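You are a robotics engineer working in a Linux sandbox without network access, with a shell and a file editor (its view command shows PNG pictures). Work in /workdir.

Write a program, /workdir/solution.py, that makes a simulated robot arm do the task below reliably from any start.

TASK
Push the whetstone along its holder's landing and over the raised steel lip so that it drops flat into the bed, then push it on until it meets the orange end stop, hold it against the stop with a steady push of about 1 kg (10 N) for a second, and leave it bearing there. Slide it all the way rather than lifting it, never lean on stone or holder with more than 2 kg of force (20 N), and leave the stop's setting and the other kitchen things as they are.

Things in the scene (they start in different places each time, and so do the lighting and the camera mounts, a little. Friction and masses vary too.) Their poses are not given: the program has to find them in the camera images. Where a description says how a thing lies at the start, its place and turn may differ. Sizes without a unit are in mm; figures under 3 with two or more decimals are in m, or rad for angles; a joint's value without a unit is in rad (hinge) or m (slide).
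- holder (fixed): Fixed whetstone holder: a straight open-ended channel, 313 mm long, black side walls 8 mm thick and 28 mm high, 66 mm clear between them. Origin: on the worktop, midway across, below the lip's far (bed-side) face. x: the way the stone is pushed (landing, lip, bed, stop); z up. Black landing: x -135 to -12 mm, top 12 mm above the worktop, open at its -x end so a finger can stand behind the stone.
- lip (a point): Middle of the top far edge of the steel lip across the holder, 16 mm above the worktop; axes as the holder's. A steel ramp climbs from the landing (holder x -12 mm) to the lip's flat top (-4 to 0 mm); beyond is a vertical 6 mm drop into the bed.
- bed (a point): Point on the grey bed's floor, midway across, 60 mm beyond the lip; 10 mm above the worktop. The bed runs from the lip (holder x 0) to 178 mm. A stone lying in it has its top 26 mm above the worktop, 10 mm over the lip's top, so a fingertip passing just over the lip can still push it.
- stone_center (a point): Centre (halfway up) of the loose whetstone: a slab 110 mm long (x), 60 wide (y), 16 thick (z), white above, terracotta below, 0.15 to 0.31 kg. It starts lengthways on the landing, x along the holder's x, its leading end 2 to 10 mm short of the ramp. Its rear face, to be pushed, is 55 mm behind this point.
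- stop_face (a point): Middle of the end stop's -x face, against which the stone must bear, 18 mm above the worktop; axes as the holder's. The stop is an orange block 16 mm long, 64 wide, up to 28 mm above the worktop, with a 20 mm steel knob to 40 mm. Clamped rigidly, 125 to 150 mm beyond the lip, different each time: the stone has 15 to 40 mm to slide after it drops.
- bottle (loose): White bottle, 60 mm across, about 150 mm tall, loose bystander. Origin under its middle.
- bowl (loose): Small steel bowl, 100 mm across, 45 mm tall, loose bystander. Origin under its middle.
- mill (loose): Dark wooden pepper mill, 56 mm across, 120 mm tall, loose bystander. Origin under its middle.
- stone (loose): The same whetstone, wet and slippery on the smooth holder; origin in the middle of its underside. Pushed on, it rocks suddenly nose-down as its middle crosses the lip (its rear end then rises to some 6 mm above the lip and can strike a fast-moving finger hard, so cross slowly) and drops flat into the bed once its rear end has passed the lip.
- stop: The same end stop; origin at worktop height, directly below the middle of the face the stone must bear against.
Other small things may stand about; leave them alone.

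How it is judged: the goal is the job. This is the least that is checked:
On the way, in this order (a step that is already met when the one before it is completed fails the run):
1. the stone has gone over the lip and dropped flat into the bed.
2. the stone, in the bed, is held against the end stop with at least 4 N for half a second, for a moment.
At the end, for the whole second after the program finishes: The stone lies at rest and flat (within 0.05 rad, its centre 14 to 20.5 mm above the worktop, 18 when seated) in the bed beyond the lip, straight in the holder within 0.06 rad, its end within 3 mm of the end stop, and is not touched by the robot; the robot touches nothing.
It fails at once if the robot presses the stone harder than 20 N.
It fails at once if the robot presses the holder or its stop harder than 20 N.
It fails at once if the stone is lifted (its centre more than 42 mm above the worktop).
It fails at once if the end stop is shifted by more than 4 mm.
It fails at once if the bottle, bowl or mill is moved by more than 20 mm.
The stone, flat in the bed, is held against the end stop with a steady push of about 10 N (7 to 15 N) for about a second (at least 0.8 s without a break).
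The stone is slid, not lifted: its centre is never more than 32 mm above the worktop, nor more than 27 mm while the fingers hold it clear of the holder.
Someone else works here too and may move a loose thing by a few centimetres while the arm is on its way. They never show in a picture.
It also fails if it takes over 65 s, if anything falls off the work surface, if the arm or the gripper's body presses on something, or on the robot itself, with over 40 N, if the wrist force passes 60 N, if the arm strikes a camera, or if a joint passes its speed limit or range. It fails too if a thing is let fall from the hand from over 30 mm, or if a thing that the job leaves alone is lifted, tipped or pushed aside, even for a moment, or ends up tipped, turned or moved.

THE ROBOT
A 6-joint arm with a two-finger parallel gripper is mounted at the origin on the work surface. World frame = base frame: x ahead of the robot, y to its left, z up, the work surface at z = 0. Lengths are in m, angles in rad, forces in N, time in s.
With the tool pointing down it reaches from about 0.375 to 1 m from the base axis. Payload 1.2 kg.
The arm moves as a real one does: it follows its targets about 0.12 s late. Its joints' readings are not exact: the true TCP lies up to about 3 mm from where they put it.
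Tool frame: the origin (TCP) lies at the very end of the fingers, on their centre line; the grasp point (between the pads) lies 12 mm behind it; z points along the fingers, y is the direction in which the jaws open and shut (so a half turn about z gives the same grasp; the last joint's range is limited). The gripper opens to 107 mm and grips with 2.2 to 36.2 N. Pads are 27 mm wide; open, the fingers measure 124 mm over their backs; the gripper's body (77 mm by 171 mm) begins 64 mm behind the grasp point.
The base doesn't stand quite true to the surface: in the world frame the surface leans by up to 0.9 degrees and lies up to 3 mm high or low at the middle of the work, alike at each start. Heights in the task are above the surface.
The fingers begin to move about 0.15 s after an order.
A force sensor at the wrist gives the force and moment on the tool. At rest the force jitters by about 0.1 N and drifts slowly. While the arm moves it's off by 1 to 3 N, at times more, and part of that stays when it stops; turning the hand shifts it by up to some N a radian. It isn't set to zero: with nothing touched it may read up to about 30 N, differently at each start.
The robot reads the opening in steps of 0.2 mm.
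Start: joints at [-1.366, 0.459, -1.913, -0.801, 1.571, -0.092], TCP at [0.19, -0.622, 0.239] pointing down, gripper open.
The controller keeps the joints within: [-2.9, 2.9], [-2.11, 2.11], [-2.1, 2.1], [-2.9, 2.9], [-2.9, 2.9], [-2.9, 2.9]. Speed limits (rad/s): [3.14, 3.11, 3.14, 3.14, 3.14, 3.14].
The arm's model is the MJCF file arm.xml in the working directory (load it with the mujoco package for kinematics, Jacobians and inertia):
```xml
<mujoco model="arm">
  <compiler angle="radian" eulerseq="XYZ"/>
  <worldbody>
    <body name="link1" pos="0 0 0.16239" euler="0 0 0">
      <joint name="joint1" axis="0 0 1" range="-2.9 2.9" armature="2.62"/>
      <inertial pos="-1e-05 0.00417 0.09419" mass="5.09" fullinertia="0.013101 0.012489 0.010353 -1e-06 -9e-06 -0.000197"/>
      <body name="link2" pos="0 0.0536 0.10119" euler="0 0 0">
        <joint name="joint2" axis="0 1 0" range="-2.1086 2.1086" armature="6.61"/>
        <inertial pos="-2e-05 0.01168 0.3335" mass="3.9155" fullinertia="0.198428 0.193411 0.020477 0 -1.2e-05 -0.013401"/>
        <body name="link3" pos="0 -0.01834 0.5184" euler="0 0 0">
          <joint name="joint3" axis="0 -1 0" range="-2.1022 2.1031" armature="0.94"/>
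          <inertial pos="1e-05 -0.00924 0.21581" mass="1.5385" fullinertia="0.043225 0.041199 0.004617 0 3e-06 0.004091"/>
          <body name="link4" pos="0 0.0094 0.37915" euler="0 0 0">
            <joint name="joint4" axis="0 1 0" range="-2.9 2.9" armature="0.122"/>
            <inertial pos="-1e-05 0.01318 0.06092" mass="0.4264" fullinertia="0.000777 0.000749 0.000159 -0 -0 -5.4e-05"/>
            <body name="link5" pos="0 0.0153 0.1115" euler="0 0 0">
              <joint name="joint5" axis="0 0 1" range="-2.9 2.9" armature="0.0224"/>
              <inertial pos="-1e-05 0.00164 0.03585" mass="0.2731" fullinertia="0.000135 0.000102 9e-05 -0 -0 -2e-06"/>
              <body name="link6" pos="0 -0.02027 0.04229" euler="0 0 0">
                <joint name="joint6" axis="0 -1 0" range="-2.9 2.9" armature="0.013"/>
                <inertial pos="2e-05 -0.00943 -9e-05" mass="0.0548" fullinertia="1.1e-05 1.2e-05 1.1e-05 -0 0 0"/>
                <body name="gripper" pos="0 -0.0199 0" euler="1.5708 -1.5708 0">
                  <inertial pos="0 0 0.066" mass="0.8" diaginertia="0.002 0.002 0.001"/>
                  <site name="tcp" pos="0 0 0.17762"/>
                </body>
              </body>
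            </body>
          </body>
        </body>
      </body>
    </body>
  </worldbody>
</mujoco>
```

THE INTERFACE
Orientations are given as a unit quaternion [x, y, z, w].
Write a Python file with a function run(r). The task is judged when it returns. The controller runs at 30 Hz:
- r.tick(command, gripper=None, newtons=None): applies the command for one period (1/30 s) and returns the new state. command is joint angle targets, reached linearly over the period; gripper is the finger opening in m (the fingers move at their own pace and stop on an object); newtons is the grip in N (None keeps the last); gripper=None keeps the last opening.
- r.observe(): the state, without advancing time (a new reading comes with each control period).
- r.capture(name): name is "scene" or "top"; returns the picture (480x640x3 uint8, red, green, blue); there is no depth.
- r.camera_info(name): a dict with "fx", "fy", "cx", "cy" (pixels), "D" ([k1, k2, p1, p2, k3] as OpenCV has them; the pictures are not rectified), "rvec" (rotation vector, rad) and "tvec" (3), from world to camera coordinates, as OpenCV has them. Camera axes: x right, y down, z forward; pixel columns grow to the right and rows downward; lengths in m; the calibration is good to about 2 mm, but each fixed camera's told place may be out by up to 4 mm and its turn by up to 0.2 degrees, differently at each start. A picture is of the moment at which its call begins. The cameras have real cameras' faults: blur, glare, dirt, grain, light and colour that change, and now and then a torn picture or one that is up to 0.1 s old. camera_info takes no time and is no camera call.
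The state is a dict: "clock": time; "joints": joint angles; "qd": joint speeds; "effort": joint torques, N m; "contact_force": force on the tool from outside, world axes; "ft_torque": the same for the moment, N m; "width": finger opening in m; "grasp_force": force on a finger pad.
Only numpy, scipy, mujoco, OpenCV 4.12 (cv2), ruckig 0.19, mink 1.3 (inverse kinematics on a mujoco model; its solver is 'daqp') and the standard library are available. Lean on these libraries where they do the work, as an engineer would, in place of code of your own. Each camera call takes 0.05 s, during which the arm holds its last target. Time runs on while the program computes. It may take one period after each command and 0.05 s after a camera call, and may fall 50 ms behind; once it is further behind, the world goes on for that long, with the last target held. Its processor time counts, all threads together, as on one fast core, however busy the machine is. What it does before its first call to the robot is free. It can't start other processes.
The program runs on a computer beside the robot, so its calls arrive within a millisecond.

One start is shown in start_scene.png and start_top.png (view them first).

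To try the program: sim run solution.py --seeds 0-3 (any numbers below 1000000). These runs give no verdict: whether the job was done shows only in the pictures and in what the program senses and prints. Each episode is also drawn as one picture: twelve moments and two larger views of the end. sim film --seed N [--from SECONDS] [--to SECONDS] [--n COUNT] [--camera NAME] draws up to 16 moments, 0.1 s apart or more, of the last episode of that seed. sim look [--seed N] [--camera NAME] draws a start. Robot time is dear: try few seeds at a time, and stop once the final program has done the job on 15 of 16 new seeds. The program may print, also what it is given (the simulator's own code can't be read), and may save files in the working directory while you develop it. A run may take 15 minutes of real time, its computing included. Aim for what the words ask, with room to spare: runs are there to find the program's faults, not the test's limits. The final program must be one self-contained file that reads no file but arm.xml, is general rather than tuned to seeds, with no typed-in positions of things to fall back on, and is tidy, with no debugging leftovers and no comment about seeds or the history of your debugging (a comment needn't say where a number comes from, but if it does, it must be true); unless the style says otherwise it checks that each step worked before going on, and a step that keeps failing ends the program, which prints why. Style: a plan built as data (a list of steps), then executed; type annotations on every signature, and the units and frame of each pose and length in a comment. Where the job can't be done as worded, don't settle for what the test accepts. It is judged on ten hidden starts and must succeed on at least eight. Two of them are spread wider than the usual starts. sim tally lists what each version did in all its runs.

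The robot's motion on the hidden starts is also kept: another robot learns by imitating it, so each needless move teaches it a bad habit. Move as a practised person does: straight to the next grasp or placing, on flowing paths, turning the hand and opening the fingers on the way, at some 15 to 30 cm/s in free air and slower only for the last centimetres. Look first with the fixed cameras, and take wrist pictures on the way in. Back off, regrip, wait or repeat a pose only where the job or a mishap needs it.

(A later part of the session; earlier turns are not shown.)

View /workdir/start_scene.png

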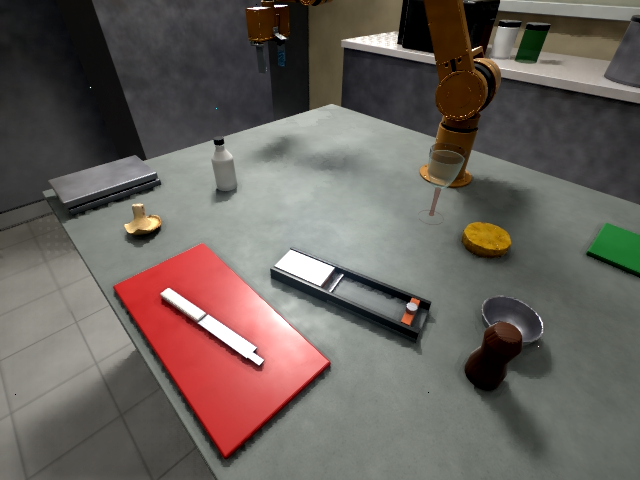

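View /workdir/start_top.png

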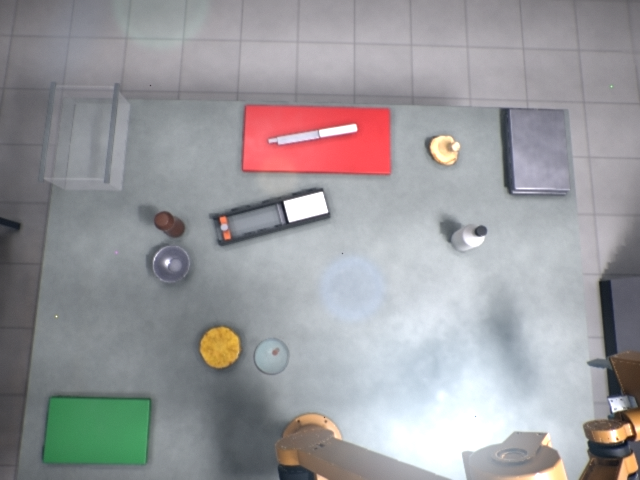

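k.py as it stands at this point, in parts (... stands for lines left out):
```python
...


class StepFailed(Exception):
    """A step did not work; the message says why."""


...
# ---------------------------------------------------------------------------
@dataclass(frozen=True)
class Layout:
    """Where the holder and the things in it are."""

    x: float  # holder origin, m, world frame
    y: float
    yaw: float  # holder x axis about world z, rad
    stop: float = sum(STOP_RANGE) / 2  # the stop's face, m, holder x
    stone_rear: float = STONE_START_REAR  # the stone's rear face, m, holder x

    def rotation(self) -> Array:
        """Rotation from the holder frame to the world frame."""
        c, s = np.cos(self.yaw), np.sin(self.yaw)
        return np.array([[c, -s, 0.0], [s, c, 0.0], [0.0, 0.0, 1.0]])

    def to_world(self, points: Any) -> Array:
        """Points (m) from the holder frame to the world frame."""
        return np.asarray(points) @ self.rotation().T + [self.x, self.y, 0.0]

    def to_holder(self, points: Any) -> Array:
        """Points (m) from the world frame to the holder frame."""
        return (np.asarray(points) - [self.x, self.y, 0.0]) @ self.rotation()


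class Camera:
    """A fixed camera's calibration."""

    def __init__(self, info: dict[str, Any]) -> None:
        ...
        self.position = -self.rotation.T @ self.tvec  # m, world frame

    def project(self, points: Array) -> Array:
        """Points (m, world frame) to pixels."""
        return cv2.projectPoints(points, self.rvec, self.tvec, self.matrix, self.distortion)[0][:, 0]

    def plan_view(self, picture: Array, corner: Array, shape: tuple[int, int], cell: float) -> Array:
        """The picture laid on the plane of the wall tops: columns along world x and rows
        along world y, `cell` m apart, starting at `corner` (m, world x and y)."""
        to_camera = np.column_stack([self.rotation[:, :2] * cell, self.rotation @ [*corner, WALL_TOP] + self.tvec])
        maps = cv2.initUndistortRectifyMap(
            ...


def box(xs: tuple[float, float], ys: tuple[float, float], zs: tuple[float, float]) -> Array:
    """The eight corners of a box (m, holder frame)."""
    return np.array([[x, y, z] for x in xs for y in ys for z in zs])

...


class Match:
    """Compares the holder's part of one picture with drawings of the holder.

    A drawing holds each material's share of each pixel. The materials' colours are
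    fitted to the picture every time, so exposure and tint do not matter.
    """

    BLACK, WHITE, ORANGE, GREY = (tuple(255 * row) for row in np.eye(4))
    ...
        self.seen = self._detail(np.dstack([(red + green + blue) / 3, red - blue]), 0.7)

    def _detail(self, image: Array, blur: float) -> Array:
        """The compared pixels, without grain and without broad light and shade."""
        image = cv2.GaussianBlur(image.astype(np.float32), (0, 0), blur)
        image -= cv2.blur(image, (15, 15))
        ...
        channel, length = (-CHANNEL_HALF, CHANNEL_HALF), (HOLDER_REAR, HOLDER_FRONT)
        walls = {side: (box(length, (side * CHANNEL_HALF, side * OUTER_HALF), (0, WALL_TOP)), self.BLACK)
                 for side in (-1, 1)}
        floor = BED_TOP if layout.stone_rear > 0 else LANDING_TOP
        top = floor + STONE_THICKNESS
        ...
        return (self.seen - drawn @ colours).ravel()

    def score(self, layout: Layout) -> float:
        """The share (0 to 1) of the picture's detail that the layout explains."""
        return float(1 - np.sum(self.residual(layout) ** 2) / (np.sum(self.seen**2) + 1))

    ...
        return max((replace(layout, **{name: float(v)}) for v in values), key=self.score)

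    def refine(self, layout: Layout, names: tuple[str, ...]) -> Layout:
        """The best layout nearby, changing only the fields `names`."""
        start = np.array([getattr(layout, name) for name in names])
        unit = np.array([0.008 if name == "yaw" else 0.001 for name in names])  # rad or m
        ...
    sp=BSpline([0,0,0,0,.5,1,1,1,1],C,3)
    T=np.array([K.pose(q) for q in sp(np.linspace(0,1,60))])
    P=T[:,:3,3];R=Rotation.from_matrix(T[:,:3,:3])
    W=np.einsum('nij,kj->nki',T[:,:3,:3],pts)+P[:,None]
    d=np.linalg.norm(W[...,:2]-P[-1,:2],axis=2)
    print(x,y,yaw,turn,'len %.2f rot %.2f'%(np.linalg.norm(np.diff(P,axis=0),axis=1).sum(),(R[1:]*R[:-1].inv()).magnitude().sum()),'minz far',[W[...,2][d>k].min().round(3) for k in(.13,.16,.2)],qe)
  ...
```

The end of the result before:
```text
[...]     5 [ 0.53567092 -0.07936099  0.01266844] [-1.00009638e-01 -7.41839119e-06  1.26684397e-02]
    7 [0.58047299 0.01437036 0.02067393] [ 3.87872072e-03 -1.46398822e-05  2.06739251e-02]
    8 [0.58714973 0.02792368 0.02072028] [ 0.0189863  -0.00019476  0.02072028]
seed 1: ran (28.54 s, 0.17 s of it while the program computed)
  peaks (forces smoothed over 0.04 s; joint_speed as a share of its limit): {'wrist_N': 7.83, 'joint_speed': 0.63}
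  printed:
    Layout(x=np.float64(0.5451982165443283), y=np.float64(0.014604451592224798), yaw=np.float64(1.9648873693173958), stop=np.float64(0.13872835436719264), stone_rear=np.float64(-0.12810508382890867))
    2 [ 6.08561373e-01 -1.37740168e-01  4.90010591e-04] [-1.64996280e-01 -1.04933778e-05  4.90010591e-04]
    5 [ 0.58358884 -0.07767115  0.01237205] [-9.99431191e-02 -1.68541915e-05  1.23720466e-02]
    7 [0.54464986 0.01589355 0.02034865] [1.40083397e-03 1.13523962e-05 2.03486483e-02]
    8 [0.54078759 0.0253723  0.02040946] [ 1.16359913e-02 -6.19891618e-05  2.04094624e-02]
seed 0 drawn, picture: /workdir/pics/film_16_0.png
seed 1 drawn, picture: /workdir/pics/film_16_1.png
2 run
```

View /workdir/pics/film_16_0.png

View /workdir/pics/e0.png

View /workdir/pics/e1.png

View /workdir/pics/p0.png

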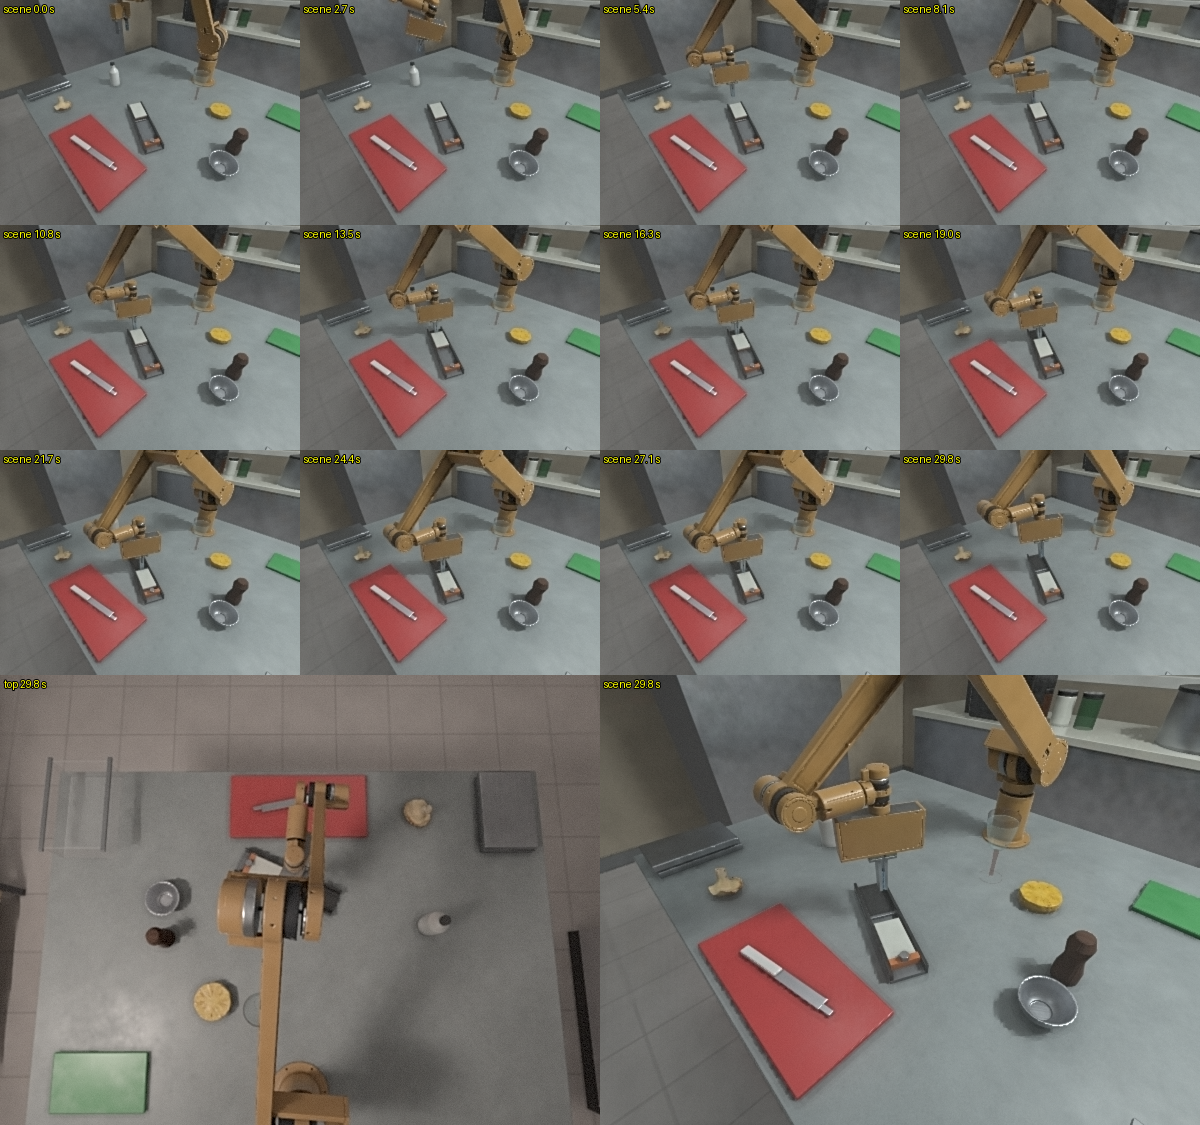

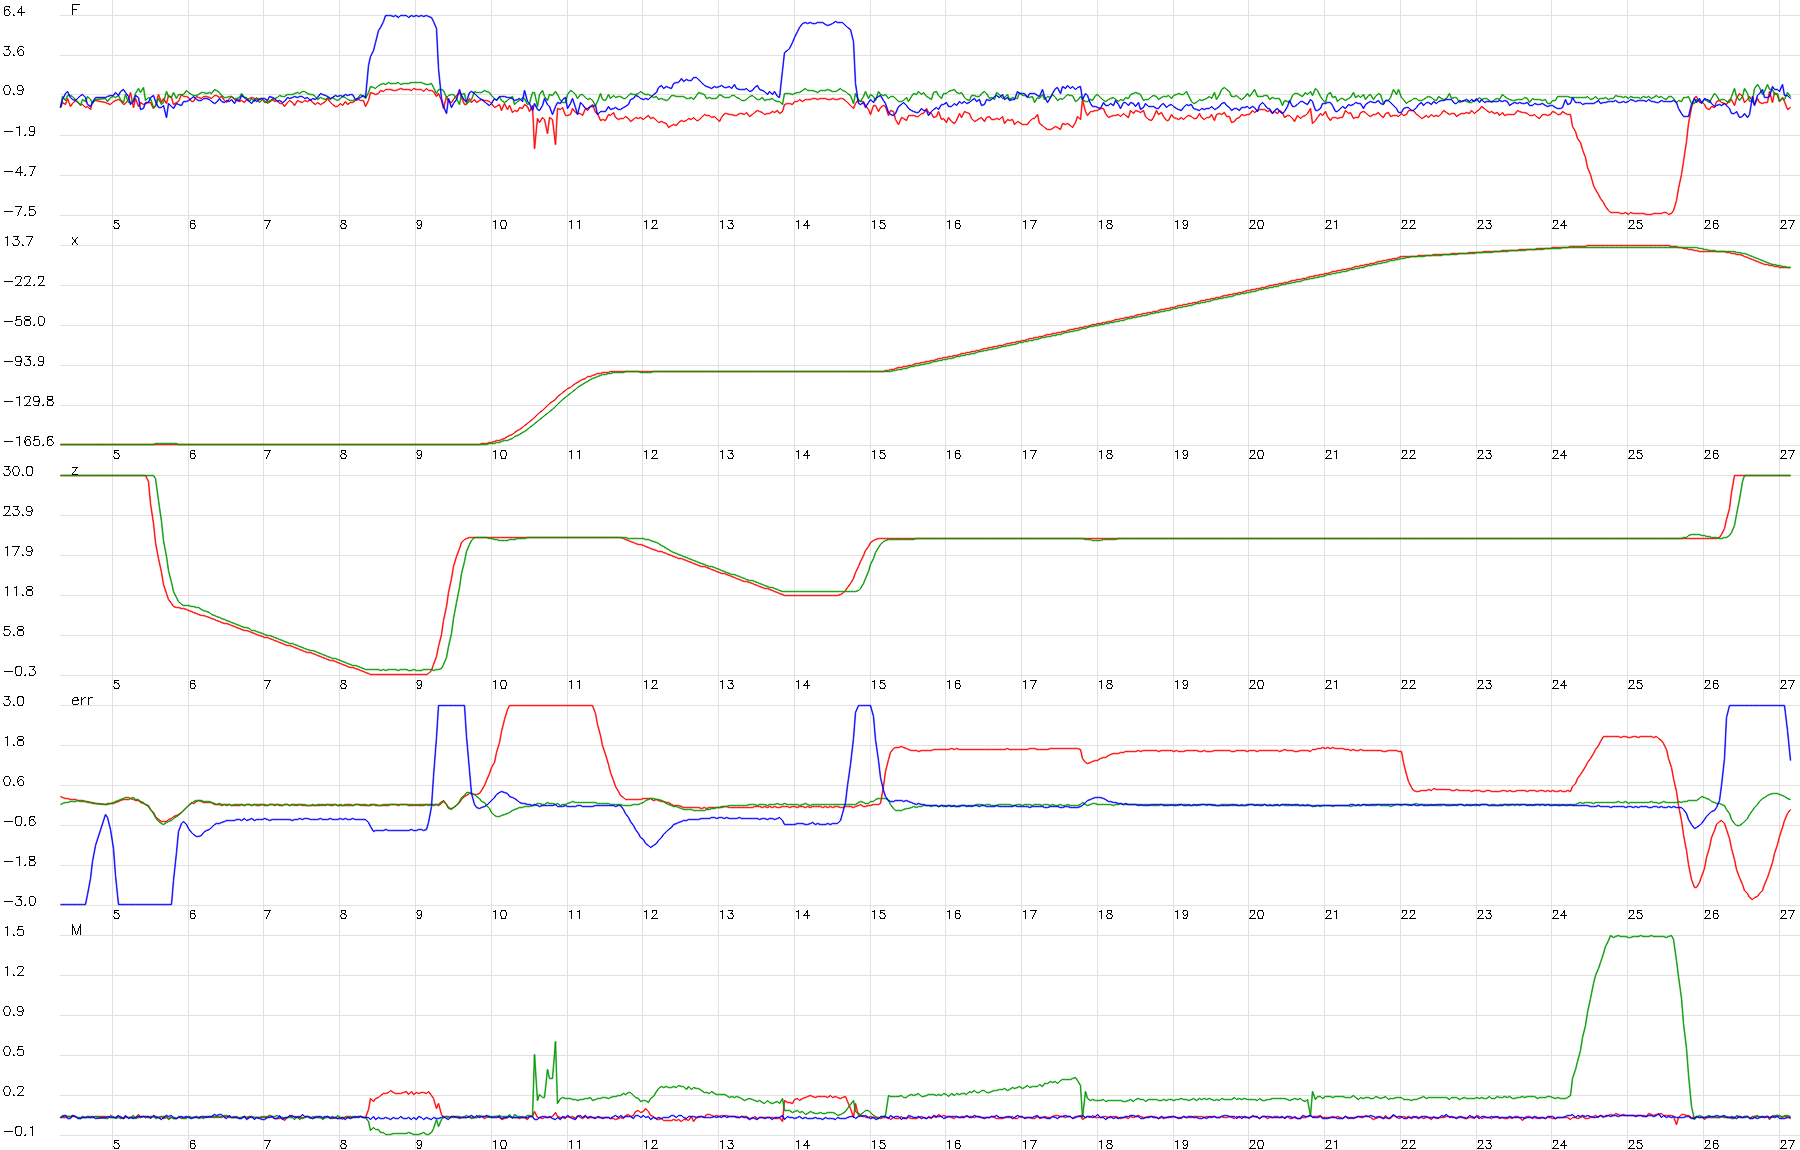

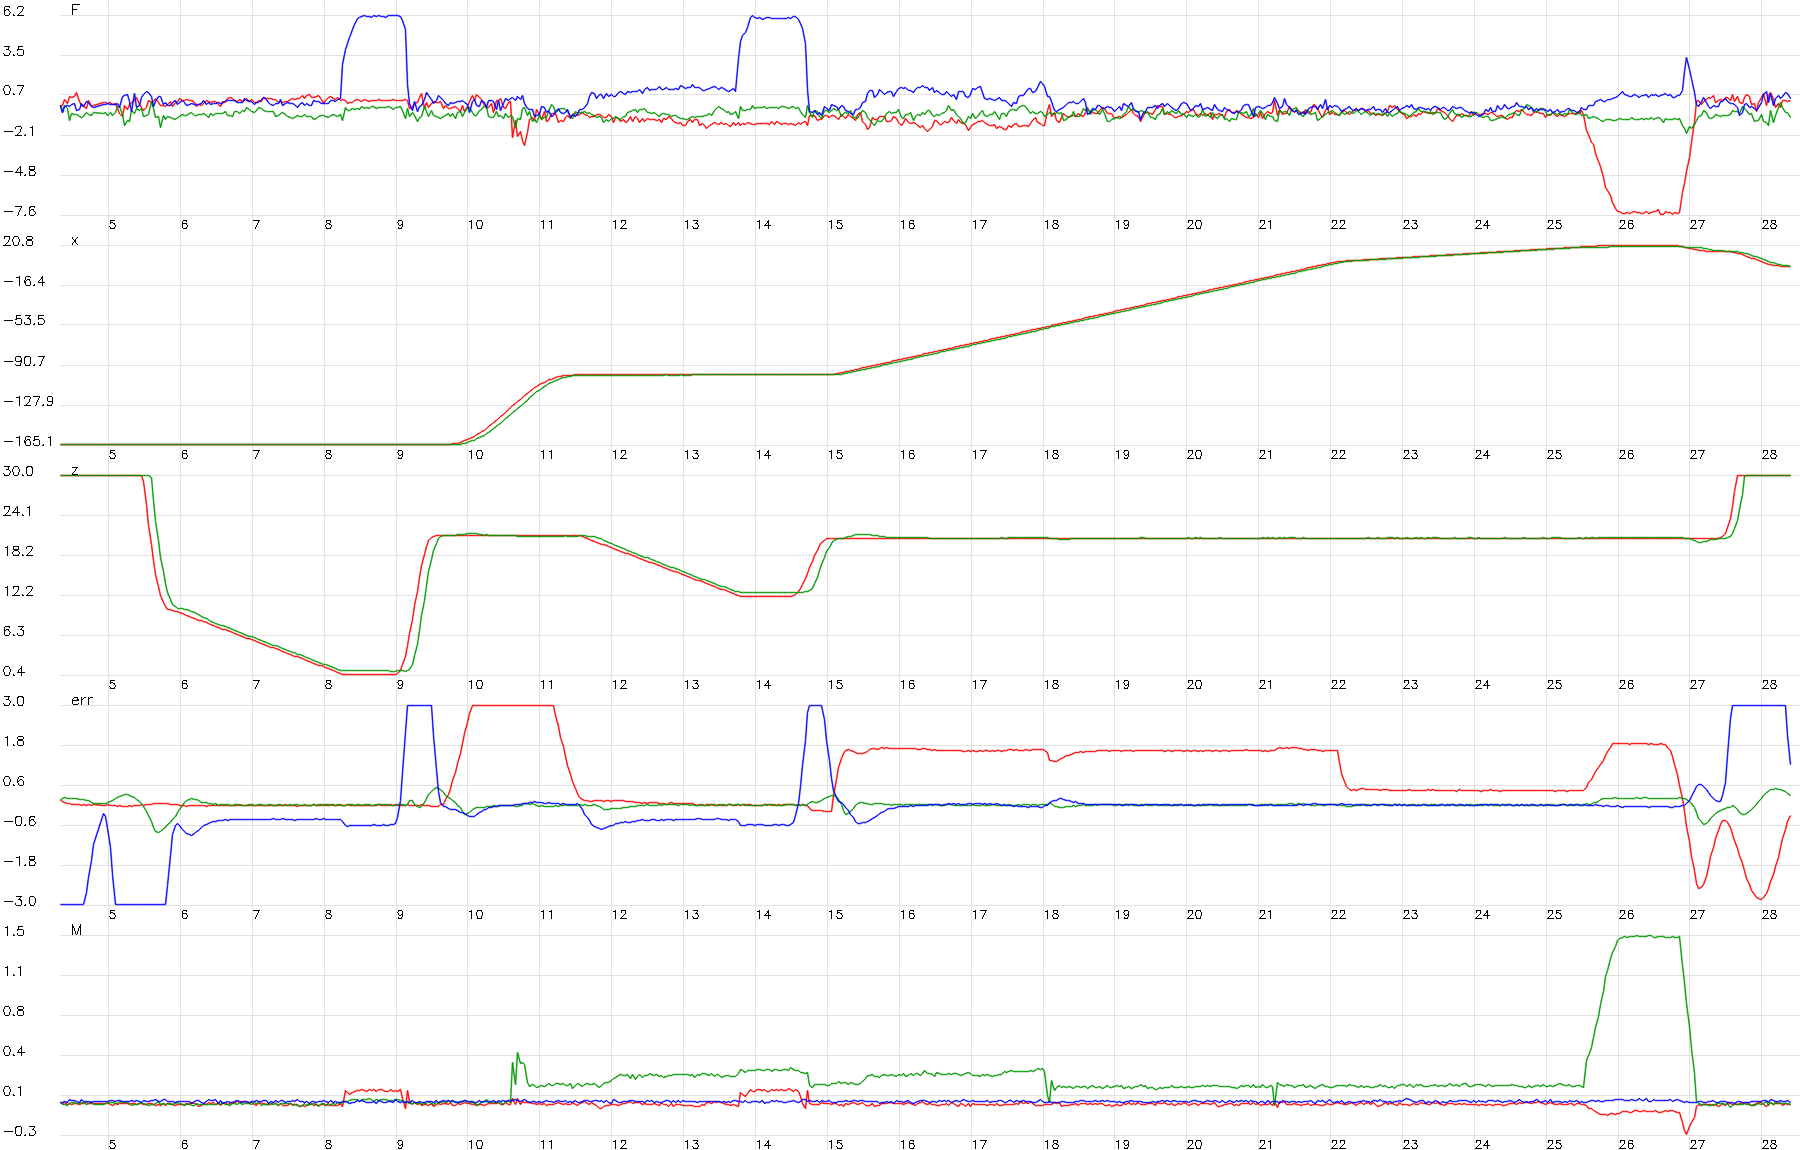

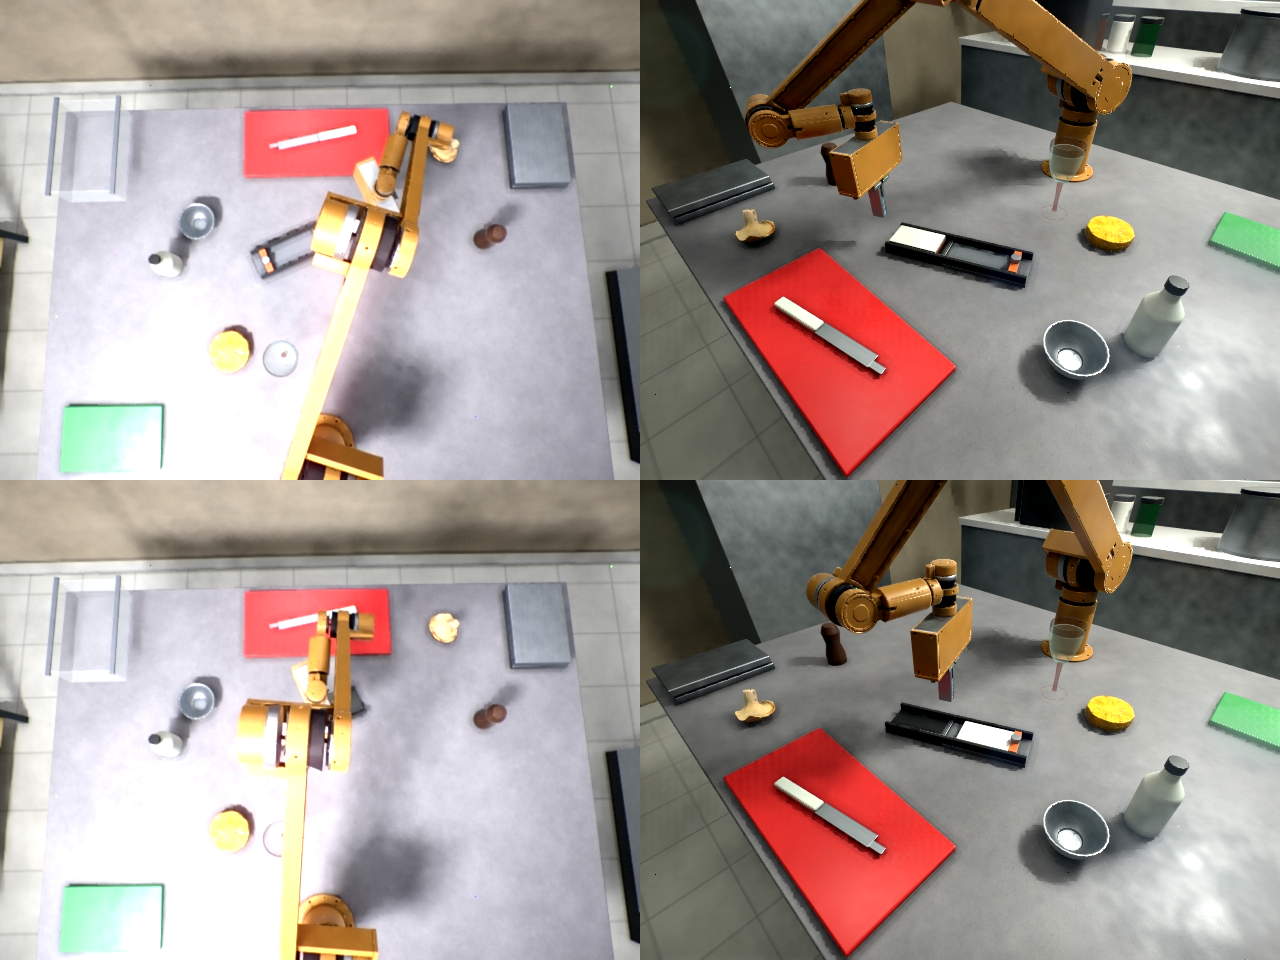

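```bash
cd /workdir; cat > solution.py <<'E'
"""Push a whetstone over its holder's lip into the bed and seat it against the end stop.

The holder is found by fitting a drawing of it to both fixed cameras' pictures. The shut
fingers come down behind the stone and push it along the channel in one stroke, brushing
the landing on the way to learn their true height before they pass over the lip. The last
millimetres and the hold are controlled by the wrist force.

Units are m, rad, N and s. World frame: the robot's base. Holder frame: origin on the
worktop below the lip's far face, x along the push, z up.
"""
from __future__ import annotations

from collections import deque
from dataclasses import astuple, dataclass, replace
from typing import Any, Callable

import cv2
import mink
import mujoco
import numpy as np
import ruckig
from scipy.interpolate import BSpline, CubicSpline
from scipy.optimize import least_squares

Array = np.ndarray
Triple = tuple[float, float, float]

# Sizes of the things (m, holder frame).
HOLDER_REAR, HOLDER_FRONT = -0.135, 0.178
CHANNEL_HALF, OUTER_HALF, WALL_TOP = 0.033, 0.041, 0.028
RAMP_START, LANDING_TOP, LIP_TOP, BED_TOP = -0.012, 0.012, 0.016, 0.010
STONE_LENGTH, STONE_HALF_WIDTH, STONE_THICKNESS = 0.110, 0.030, 0.016
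STONE_START_REAR = RAMP_START - 0.006 - STONE_LENGTH  # middle of its range
STOP_LENGTH, STOP_HALF_WIDTH, STOP_RANGE = 0.016, 0.032, (0.125, 0.150)
KNOB_RADIUS, KNOB_TOP = 0.010, 0.040
FINGER_HALF_WIDTH = 0.0135  # m, from the TCP to the fingers' pushing edge along tool x

# TCP heights and margins (m, holder frame).
HOVER_HEIGHT = 0.075
PUSH_HEIGHT = LIP_TOP + 0.004  # over the lip, and 6 mm below the seated stone's top
HEIGHT_DOUBT = 0.009  # how far the landing may be from its nominal height
ENTRY_GAP = 0.016  # between fingers and stone as they come down
ROCKING_MARGIN = 0.015  # slow stretch either side of where the stone tips
STOP_MARGIN = 0.009  # the force takes over this far before the stop is due
STOP_DOUBT = 0.018  # how far from where it was seen the stop may be met

# TCP speeds (m/s).
TRAVEL_SPEED, LOWER_SPEED, LIFT_SPEED = 0.28, 0.10, 0.15
PUSH_SPEED, ROCKING_SPEED, BED_SPEED, FEEL_SPEED = 0.030, 0.015, 0.022, 0.005
TRAVEL_JOINT_SPEED = 1.8  # rad/s

# Forces (N).
TOUCH_FORCE, BLOCKED_FORCE, COLLISION_FORCE = 3.5, 8.0, 20.0
HOLD_FORCE, HOLD_BAND = 10.0, 1.5
HOLD_TIME = 1.0  # s
HOLD_GAIN = 0.0007  # m/s of advance for each N that is lacking

PERIOD = 1 / 30  # s
MIN_SCORE = 0.3  # least share of a picture's detail that a believable fit explains
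ATTEMPTS = 3


class StepFailed(Exception):
    """A step did not work; the message says why."""


# ---------------------------------------------------------------------------
# Vision
# ---------------------------------------------------------------------------
@dataclass(frozen=True)
class Layout:
    """Where the holder and the things in it are."""

    x: float  # holder origin, m, world frame
    y: float
    yaw: float  # holder x axis, rad about world z
    stop: float = sum(STOP_RANGE) / 2  # the stop's face, m, holder x
    stone_rear: float = STONE_START_REAR  # the stone's rear face, m, holder x

    def rotation(self) -> Array:
        """Rotation from the holder frame to the world frame."""
        c, s = np.cos(self.yaw), np.sin(self.yaw)
        return np.array([[c, -s, 0.0], [s, c, 0.0], [0.0, 0.0, 1.0]])

    def to_world(self, points: Any) -> Array:
        """Points (m) from the holder frame to the world frame."""
        return np.asarray(points) @ self.rotation().T + [self.x, self.y, 0.0]

    def to_holder(self, points: Any) -> Array:
        """Points (m) from the world frame to the holder frame."""
        return (np.asarray(points) - [self.x, self.y, 0.0]) @ self.rotation()


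class Camera:
    """A fixed camera's calibration."""

    def __init__(self, info: dict[str, Any]) -> None:
        self.matrix = np.array([[info["fx"], 0, info["cx"]], [0, info["fy"], info["cy"]], [0, 0, 1.0]])
        self.distortion = np.asarray(info["D"], float)
        self.rvec = np.asarray(info["rvec"], float)
        self.tvec = np.asarray(info["tvec"], float)
        self.rotation = cv2.Rodrigues(self.rvec)[0]  # world frame to camera frame
        self.position = -self.rotation.T @ self.tvec  # m, world frame

    def project(self, points: Array) -> Array:
        """Points (m, world frame) to pixels."""
        return cv2.projectPoints(points, self.rvec, self.tvec, self.matrix, self.distortion)[0][:, 0]

    def plan_view(self, picture: Array, corner: Array, shape: tuple[int, int], cell: float) -> Array:
        """The picture laid on the plane of the wall tops: columns along world x and rows
        along world y, `cell` m apart, starting at `corner` (m, world x and y)."""
        to_camera = np.column_stack([self.rotation[:, :2] * cell, self.rotation @ [*corner, WALL_TOP] + self.tvec])
        maps = cv2.initUndistortRectifyMap(
            self.matrix, self.distortion, np.linalg.inv(to_camera), np.eye(3), shape, cv2.CV_32FC1)
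        return cv2.remap(picture, *maps, cv2.INTER_LINEAR, borderMode=cv2.BORDER_REPLICATE)


def box(xs: tuple[float, float], ys: tuple[float, float], zs: tuple[float, float]) -> Array:
    """The eight corners of a box (m, holder frame)."""
    return np.array([[x, y, z] for x in xs for y in ys for z in zs])


def search_holder(camera: Camera, picture: Array, count: int) -> list[Layout]:
    """The `count` best rough places for the holder ahead of the robot, at any turn."""
    cell, corner, shape = 0.005, np.array([0.10, -0.70]), (200, 280)  # m; m, world frame; cells
    grey = cv2.cvtColor(picture, cv2.COLOR_RGB2GRAY).astype(np.float32)
    plan = camera.plan_view(cv2.GaussianBlur(grey, (0, 0), 0.7), corner, shape, cell)
    plan -= cv2.GaussianBlur(plan, (0, 0), 3.0)
    plan /= np.sqrt(cv2.GaussianBlur(plan**2, (0, 0), 6.0)) + 6.0  # evens out the contrast

    half = 38  # cells from the template's middle to its edge
    gx, gy = np.meshgrid(*[np.arange(-5 * half - 2, 5 * half + 3) * cell / 5] * 2)  # m, holder frame
    holder = (gx > HOLDER_REAR) & (gx < HOLDER_FRONT) & (abs(gy) < OUTER_HALF)
    template = np.where(holder & ((abs(gy) > CHANNEL_HALF) | (gx < 0)), -1.0, 0.0)
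    template[(gx > STONE_START_REAR) & (gx < STONE_START_REAR + STONE_LENGTH) & (abs(gy) < STONE_HALF_WIDTH)] = 0.6
    template = cv2.resize(template.astype(np.float32), (2 * half + 1,) * 2, interpolation=cv2.INTER_AREA)
    template = cv2.GaussianBlur(template, (0, 0), 0.8)
    template -= cv2.GaussianBlur(template, (0, 0), 3.0)

    found = []
    for degrees in range(0, 360, 4):
        turned = cv2.warpAffine(template, cv2.getRotationMatrix2D((half, half), -degrees, 1), template.shape)
        _, score, _, cell_index = cv2.minMaxLoc(cv2.matchTemplate(plan, turned, cv2.TM_CCORR))
        x, y = corner + (np.array(cell_index) + half) * cell
        found.append((score, Layout(x, y, np.radians(degrees))))
    distinct: list[Layout] = []
    for _, place in sorted(found, key=lambda item: -item[0]):
        if all(np.hypot(place.x - p.x, place.y - p.y) > 0.03 or np.cos(place.yaw - p.yaw) < 0.95 for p in distinct):
            distinct.append(place)
    return distinct[:count]


class Match:
    """Compares the holder's part of one picture with drawings of the holder.

    A drawing holds each material's share of each pixel. The materials' colours are
    fitted to the picture every time, so exposure and tint do not matter.
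    """

    BLACK, WHITE, ORANGE, GREY = (tuple(255 * row) for row in np.eye(4))
    STEEL = (0.0, 0.0, 0.0, 0.0)  # drawn like the worktop
    OVERSAMPLE = 3

    def __init__(self, camera: Camera, picture: Array, near: Layout) -> None:
        self.camera = camera
        bounds = box((HOLDER_REAR - 0.05, HOLDER_FRONT + 0.02), (-0.06, 0.06), (0.0, KNOB_TOP))
        outline = camera.project(near.to_world(bounds))
        self.origin = np.clip(outline.min(0), 0, np.array(picture.shape[1::-1]) - 8).astype(int)  # pixels
        end = np.maximum(outline.max(0).astype(int), self.origin + 8)
        patch = picture[self.origin[1]:end[1], self.origin[0]:end[0]]
        self.shape = patch.shape[:2]
        mask = np.zeros(self.shape, np.uint8)
        cv2.fillConvexPoly(mask, cv2.convexHull((outline - self.origin).astype(np.int32)), 1)
        self.inside = np.flatnonzero(mask)
        red, green, blue = np.sqrt(patch + 10.0).transpose(2, 0, 1)  # the root helps tell black from shadow
        self.seen = self._detail(np.dstack([(red + green + blue) / 3, red - blue]), 0.7)

    def _detail(self, image: Array, blur: float) -> Array:
        """The compared pixels, without grain and without broad light and shade."""
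        image = cv2.GaussianBlur(image.astype(np.float32), (0, 0), blur)
        image -= cv2.blur(image, (15, 15))
        return image.reshape(-1, image.shape[2])[self.inside].astype(float)

    def _solids(self, layout: Layout) -> list[tuple[Array, tuple[float, ...]]]:
        """Convex parts (corners in m, holder frame) and their materials, in drawing order."""
        eye = layout.to_holder(self.camera.position)
        channel, length = (-CHANNEL_HALF, CHANNEL_HALF), (HOLDER_REAR, HOLDER_FRONT)
        walls = {side: (box(length, (side * CHANNEL_HALF, side * OUTER_HALF), (0, WALL_TOP)), self.BLACK)
                 for side in (-1, 1)}
        top = (BED_TOP if layout.stone_rear > 0 else LANDING_TOP) + STONE_THICKNESS
        stone = box((layout.stone_rear, layout.stone_rear + STONE_LENGTH),
                    (-STONE_HALF_WIDTH, STONE_HALF_WIDTH), (top - 0.005, top))
        stop = box((layout.stop, layout.stop + STOP_LENGTH), (-STOP_HALF_WIDTH, STOP_HALF_WIDTH), (BED_TOP, WALL_TOP))
        knob = np.array([[layout.stop + STOP_LENGTH / 2 + KNOB_RADIUS * np.cos(a), KNOB_RADIUS * np.sin(a), z]
                         for a in np.arange(8) * np.pi / 4 for z in (WALL_TOP, KNOB_TOP)])
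        return [(box((HOLDER_REAR, 0), channel, (0, LANDING_TOP)), self.BLACK),
                *[wall for side, wall in walls.items() if side * eye[1] < CHANNEL_HALF],
                (box((RAMP_START, HOLDER_FRONT), channel, (BED_TOP, BED_TOP)), self.GREY),
                (stone, self.WHITE),
                (stop, self.ORANGE),
                *[wall for side, wall in walls.items() if side * eye[1] >= CHANNEL_HALF],
                (knob, self.STEEL)]

    def _draw(self, layout: Layout) -> Array:
        """The patch as `layout` would fill it, one channel for each material."""
        solids = self._solids(layout)
        pixels = self.camera.project(layout.to_world(np.vstack([corners for corners, _ in solids])))
        fine = np.rint(((pixels - self.origin + 0.5) * self.OVERSAMPLE - 0.5) * 16).astype(np.int32)
        canvas = np.zeros((self.shape[0] * self.OVERSAMPLE, self.shape[1] * self.OVERSAMPLE, 4), np.uint8)
        first = 0
        for corners, material in solids:
            cv2.fillConvexPoly(canvas, cv2.convexHull(fine[first:first + len(corners)]), material, shift=4)
            first += len(corners)
        return cv2.resize(canvas, self.shape[::-1], interpolation=cv2.INTER_AREA)

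    def _residual(self, layout: Layout) -> Array:
        """What is left of the picture after the best-coloured drawing is taken away."""
        drawn = self._detail(self._draw(layout), 1.0)
        colours = np.linalg.solve(drawn.T @ drawn + np.eye(4), drawn.T @ self.seen)
        return (self.seen - drawn @ colours).ravel()

    def score(self, layout: Layout) -> float:
        """The share (0 to 1) of the picture's detail that the layout explains."""
        total = np.sum(self.seen**2)
        return float((total - np.sum(self._residual(layout) ** 2)) / (total + 1))

    def scan(self, layout: Layout, name: str, values: Array) -> Layout:
        """The layout with the best of `values` (m) for its field `name`."""
        return max((replace(layout, **{name: float(value)}) for value in values), key=self.score)

    def refine(self, layout: Layout, names: tuple[str, ...]) -> Layout:
        """The best layout nearby, changing only the fields `names`."""
        start = np.array([getattr(layout, name) for name in names])
        unit = np.array([0.008 if name == "yaw" else 0.001 for name in names])  # rad or m

        def at(offset: Array) -> Layout:
            return replace(layout, **dict(zip(names, start + offset * unit)))

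        def residual(offset: Array) -> Array:
            return self._residual(at(offset))

        def jacobian(offset: Array) -> Array:
            return np.column_stack([residual(offset + d) - residual(offset - d) for d in np.eye(len(names))]) / 2

        return at(least_squares(residual, np.zeros(len(names)), jacobian,
                                method="lm", x_scale=1.0, ftol=2e-3, max_nfev=8).x)

    def fit_holder(self, rough: Layout) -> Layout:
        """The whole layout, starting from a rough place of the holder."""
        layout = self.refine(rough, ("x", "y", "yaw"))
        layout = self.scan(layout, "stop", np.linspace(*STOP_RANGE, 6))
        return self.refine(layout, ("x", "y", "yaw", "stop", "stone_rear"))

    def fit_stone(self, layout: Layout) -> Layout:
        """The layout with the stone found anew, anywhere along the channel."""
        for spacing, low, high in ((0.012, HOLDER_REAR - STONE_LENGTH / 2, layout.stop - STONE_LENGTH),):
            layout = self.scan(layout, "stone_rear", np.arange(high, low, -spacing))
        return self.scan(layout, "stone_rear", layout.stone_rear + np.arange(-3, 4) * 0.002)


def fit_views(cameras: dict[str, Camera], pictures: dict[str, Array]) -> dict[str, Layout]:
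    """The layout as each camera sees it, once both see it well and agree."""
    reason = "the holder is not in the pictures"
    for searched in cameras:
        for rough in search_holder(cameras[searched], pictures[searched], 2):
            views = {}
            for name in sorted(cameras, key=lambda other: other != searched):
                match = Match(cameras[name], pictures[name], rough)
                rough = match.fit_holder(rough)
                if match.score(rough) < MIN_SCORE:
                    break
                views[name] = rough
            else:
                ends = [view.to_world([[view.stone_rear, 0, 0], [view.stop, 0, 0]]) for view in views.values()]
                if np.linalg.norm(ends[0] - ends[1], axis=1).max() < 0.02:
                    return views
                reason = "the cameras disagree about the holder"
    raise StepFailed(reason)


# ---------------------------------------------------------------------------
# Arm
# ---------------------------------------------------------------------------
class Kinematics:
    """Forward and inverse kinematics of the TCP, and the free-air path."""

    # Starting guesses (rad) for the two fingers-down postures. With the wrist stretched
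    # outward, as at the start, the arm cannot work near its base; folded inward, it can.
    POSTURES = (np.array([0.0, 0.9, -1.9, -1.2, 1.57, -1.6]), np.array([0.0, 1.0, -1.5, 2.2, -1.57, 1.4]))

    def __init__(self) -> None:
        model = mujoco.MjModel.from_xml_path("arm.xml")
        model.jnt_range[:] += [0.03, -0.03]  # rad, kept clear of the joints' limits
        self.configuration = mink.Configuration(model)
        self.limits = [mink.ConfigurationLimit(model)]
        self.pose_task = mink.FrameTask("tcp", "site", position_cost=1.0, orientation_cost=0.02)
        self.place_task = mink.FrameTask("tcp", "site", position_cost=1.0, orientation_cost=0.0)
        self.posture_task = mink.PostureTask(model, cost=[0.02, 0.02, 0.02, 0.05, 0.05, 0.05])

    def tcp(self, joints: Array) -> Array:
        """The TCP (m, world frame) at `joints` (rad)."""
        self.configuration.update(np.asarray(joints))
        return self.configuration.get_transform_frame_to_world("tcp", "site").translation()

    def _converge(self, tasks: list[mink.Task], guess: Array) -> Array:
        """Joints (rad) near `guess` (rad) that best meet the tasks."""
        self.configuration.update(np.asarray(guess))
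        for _ in range(30):
            change = mink.solve_ik(self.configuration, tasks, 1.0, "daqp", damping=1e-7, limits=self.limits)
            size = np.abs(change).max()
            self.configuration.integrate_inplace(change / max(1.0, size / 0.3), 1.0)
            if size < 1e-4:
                break
        return self.configuration.q

    def solve(self, position: Array, yaw: float, guess: Array) -> Array:
        """Joints (rad) near `guess` (rad) that put the TCP at `position` (m, world frame),
        fingers down, with tool x at `yaw` (rad about world z)."""
        down = mink.SO3.from_z_radians(yaw) @ mink.SO3.from_x_radians(np.pi)
        self.pose_task.set_target(mink.SE3.from_rotation_and_translation(down, position))
        joints = self._converge([self.pose_task], guess)
        error = self.pose_task.compute_error(self.configuration)
        if np.linalg.norm(error[:3]) > 0.001 or np.linalg.norm(error[3:]) > 0.1:  # m, rad
            raise StepFailed("the push lies beyond the arm's reach")
        return joints

    def choose_posture(self, points: Array, yaw: float) -> Array:
        """Joints (rad) at the last of `points` (m, world frame), in the first posture that
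        reaches them all with tool x at `yaw` (rad about world z)."""
        for joints in self.POSTURES:
            try:
                for point in points:
                    joints = self.solve(point, yaw, joints)
                return joints
            except StepFailed:
                continue
        raise StepFailed("the push lies beyond the arm's reach")

    def arch(self, start: Array, goal: Array) -> Array:
        """Joint waypoints (rad) from `start` to `goal` (rad). The TCP heads straight for the
        goal in an arch over the kitchen things and comes down on it from above; the hand
        has turned by then."""
        begin, end = self.tcp(start), self.tcp(goal)
        folds = start[4] * goal[4] < 0  # the hand then swings sideways and needs more room below
        crest = 0.37 if folds else 0.26  # m, world z
        knots = [0, 0, 0, 0, 0.5, 1, 1, 1, 1]
        places = BSpline(knots, np.array([begin, [*(0.85 * begin + 0.15 * end)[:2], crest - 0.04],
                                          [*(0.3 * begin + 0.7 * end)[:2], crest], [*end[:2], 0.22], end]), 3)
        lean = np.array([0, -1, 0, 1, 0, 0])  # raises the arm about its shoulder, hand still down
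        postures = BSpline(knots, np.array([start, (start + goal + 0.4 * lean) / 2, goal + 0.45 * lean,
                                            goal + 0.2 * lean, goal]), 3)
        waypoints = [start]
        for u in np.linspace(0, 1, 41)[1:]:
            self.place_task.set_target(mink.SE3.from_translation(places(u)))
            self.posture_task.set_target(postures(u))
            waypoints.append(self._converge([self.place_task, self.posture_task], waypoints[-1]))
        return np.array(waypoints)
E
cat > k.py <<'E'
from solution import *
from scipy.spatial.transform import Rotation
import time
np.set_printoptions(precision=3,suppress=True,linewidth=200)
K=Kinematics();q0=np.array([-1.366, 0.459, -1.913, -0.801, 1.571, -0.092])
pts=np.vstack([box((-.014,.014),(-.062,.062),(0,0)),box((-.09,.04),(-.086,.086),(-.076,-.17))])
def pose(q):
    K.tcp(q);return K.configuration.get_transform_frame_to_world("tcp","site").as_matrix()
for (x,y,yaw) in[(.44,.06,83),(.62,-.02,104),(.53,.15,76),(.40,-.05,55),(.62,-.04,125),(.66,0,110),(.66,.15,55),(.41,.18,125)]:
    L=Layout(x,y,np.radians(yaw));t=time.time()
    qe=K.choose_posture(L.to_world([[.045,0,.02],[-.06,0,.02],[-.16,0,.02],[-.16,0,.075]]),L.yaw)
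    Q=K.arch(q0,qe);t=time.time()-t
    T=np.array([pose(q) for q in Q])
    P=T[:,:3,3];R=Rotation.from_matrix(T[:,:3,:3])
    W=np.einsum('nij,kj->nki',T[:,:3,:3],pts)+P[:,None]
    d=np.linalg.norm(W[...,:2]-P[-1,:2],axis=2)
    print(x,y,yaw,'%.2fs len %.2f rot %.2f'%(t,np.linalg.norm(np.diff(P,axis=0),axis=1).sum(),(R[1:]*R[:-1].inv()).magnitude().sum()),'minz far',np.array([W[...,2][d>k].min() for k in(.13,.16,.2)]),qe,abs(Q[-1]-qe).max(),abs(np.diff(Q,2,axis=0)).max())
    if x in(.44,.62):print(np.c_[P,Q,np.degrees(np.arccos(-T[:,2,2]))][::4].T)
E
python k.py
```

```text
0.44 0.06 83 0.01s len 0.74 rot 4.35 minz far [0.21  0.223 0.223] [-0.37   0.827 -1.759  2.127 -1.571  1.323] 1.7754686609805503e-12 0.030842996981706783
[[ 0.19   0.214  0.243  0.274  0.307  0.337  0.365  0.388  0.405  0.417  0.421]
 [-0.622 -0.567 -0.502 -0.431 -0.358 -0.288 -0.226 -0.174 -0.133 -0.108 -0.099]
 [ 0.238  0.285  0.315  0.331  0.333  0.322  0.3    0.265  0.217  0.154  0.075]
 [-1.366 -1.036 -0.834 -0.741 -0.694 -0.647 -0.586 -0.513 -0.443 -0.391 -0.37 ]
 [ 0.459  0.528  0.503  0.355  0.274  0.288  0.357  0.451  0.559  0.681  0.827]
 [-1.913 -1.658 -1.781 -1.885 -1.86  -1.802 -1.763 -1.748 -1.749 -1.757 -1.759]
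 [-0.801  0.084  0.823  1.399  1.819  2.099  2.26   2.323  2.309  2.237  2.127]
 [ 1.571  0.712  0.031 -0.484 -0.877 -1.162 -1.355 -1.475 -1.54  -1.566 -1.571]
 [-0.092  0.291  0.598  0.838  1.017  1.146  1.232  1.285  1.312  1.322  1.323]
 [ 0.017 59.989 89.941 77.184 56.128 37.343 22.58  12.19   5.759  2.148  0.   ]]
0.62 -0.02 104 0.01s len 0.75 rot 3.11 minz far [0.208 0.226 0.226] [-0.348  0.772 -1.924 -1.125  1.571 -2.163] 4.0900616227190767e-13 0.0075729159326752005
[[ 0.19   0.239  0.297  0.361  0.427  0.489  0.545  0.592  0.628  0.651  0.659]
 [-0.622 -0.575 -0.52  -0.459 -0.397 -0.337 -0.284 -0.239 -0.205 -0.183 -0.175]
 [ 0.238  0.231  0.231  0.234  0.238  0.24   0.237  0.224  0.196  0.148  0.075]
 [-1.366 -1.27  -1.145 -1.    -0.845 -0.699 -0.574 -0.476 -0.405 -0.363 -0.348]
 [ 0.459  0.435  0.405  0.38   0.371  0.382  0.413  0.465  0.538  0.637  0.772]
 [-1.913 -1.957 -1.997 -2.021 -2.024 -2.008 -1.982 -1.956 -1.937 -1.928 -1.924]
 [-0.801 -0.775 -0.753 -0.738 -0.737 -0.753 -0.789 -0.846 -0.921 -1.014 -1.125]
 [ 1.571  1.561  1.554  1.552  1.553  1.557  1.561  1.565  1.568  1.57   1.571]
 [-0.092 -0.653 -1.103 -1.453 -1.716 -1.904 -2.031 -2.107 -2.147 -2.161 -2.163]
 [ 0.017  2.715  4.581  5.387  5.1    3.887  2.101  0.416  0.981  1.145    nan]]
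0.53 0.15 76 0.01s len 0.84 rot 4.33 minz far [0.21  0.219 0.219] [-0.133  0.894 -1.571  2.247 -1.571  1.682] 1.9166890297128703e-12 0.03151855490270794
0.4 -0.05 55 0.02s len 0.64 rot 4.22 minz far [0.221 0.221 0.221] [-0.7    0.756 -1.977  1.979 -1.571  1.482] 2.949640531824116e-12 0.030082408883185918
0.62 -0.04 125 0.01s len 0.85 rot 4.65 minz far [0.232 0.233 0.233] [-0.319  1.335 -0.463  2.87  -1.573  0.641] 4.607147996438243e-12 0.03394723796610544
[[ 0.19   0.244  0.309  0.381  0.453  0.523  0.585  0.637  0.677  0.703  0.712]
 [-0.622 -0.575 -0.519 -0.458 -0.395 -0.334 -0.281 -0.236 -0.201 -0.179 -0.171]
 [ 0.238  0.285  0.315  0.331  0.333  0.322  0.3    0.265  0.217  0.154  0.075]
 [-1.366 -1.002 -0.77  -0.649 -0.586 -0.53  -0.471 -0.414 -0.365 -0.331 -0.319]
 [ 0.459  0.606  0.659  0.611  0.668  0.8    0.891  0.974  1.078  1.198  1.335]
 [-1.913 -1.504 -1.503 -1.459 -1.239 -0.985 -0.839 -0.744 -0.646 -0.552 -0.463]
 [-0.801  0.302  1.21   1.921  2.439  2.778  2.87   2.87   2.87   2.87   2.87 ]
 [ 1.571  0.721  0.065 -0.468 -0.883 -1.174 -1.365 -1.482 -1.544 -1.568 -1.573]
 [-0.092  0.107  0.266  0.39   0.483  0.55   0.595  0.622  0.636  0.641  0.641]
 [ 0.017 63.882 90.849 70.183 43.826 24.187 13.404  8.77   6.959  5.282  2.551]]
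0.66 0 110 0.01s len 0.80 rot 3.22 minz far [0.208 0.224 0.224] [-0.29   0.819 -1.781 -1.029  1.571 -2.209] 2.4646951146678475e-13 0.007741647208347552
0.66 0.15 55 0.01s len 0.90 rot 4.24 minz far [0.212 0.217 0.217] [-0.072  0.998 -1.299  2.415 -1.571  2.109] 1.3535839116229909e-12 0.03230706698069352
0.41 0.18 125 0.01s len 0.89 rot 4.62 minz far [0.212 0.228 0.228] [-0.022  0.91  -1.529  2.274 -1.571  0.938] 2.1223023338734492e-12 0.031748267615410164
/workdir/k.py:18: RuntimeWarning: invalid value encountered in arccos
  if x in(.44,.62):print(np.c_[P,Q,np.degrees(np.arccos(-T[:,2,2]))][::4].T)
```

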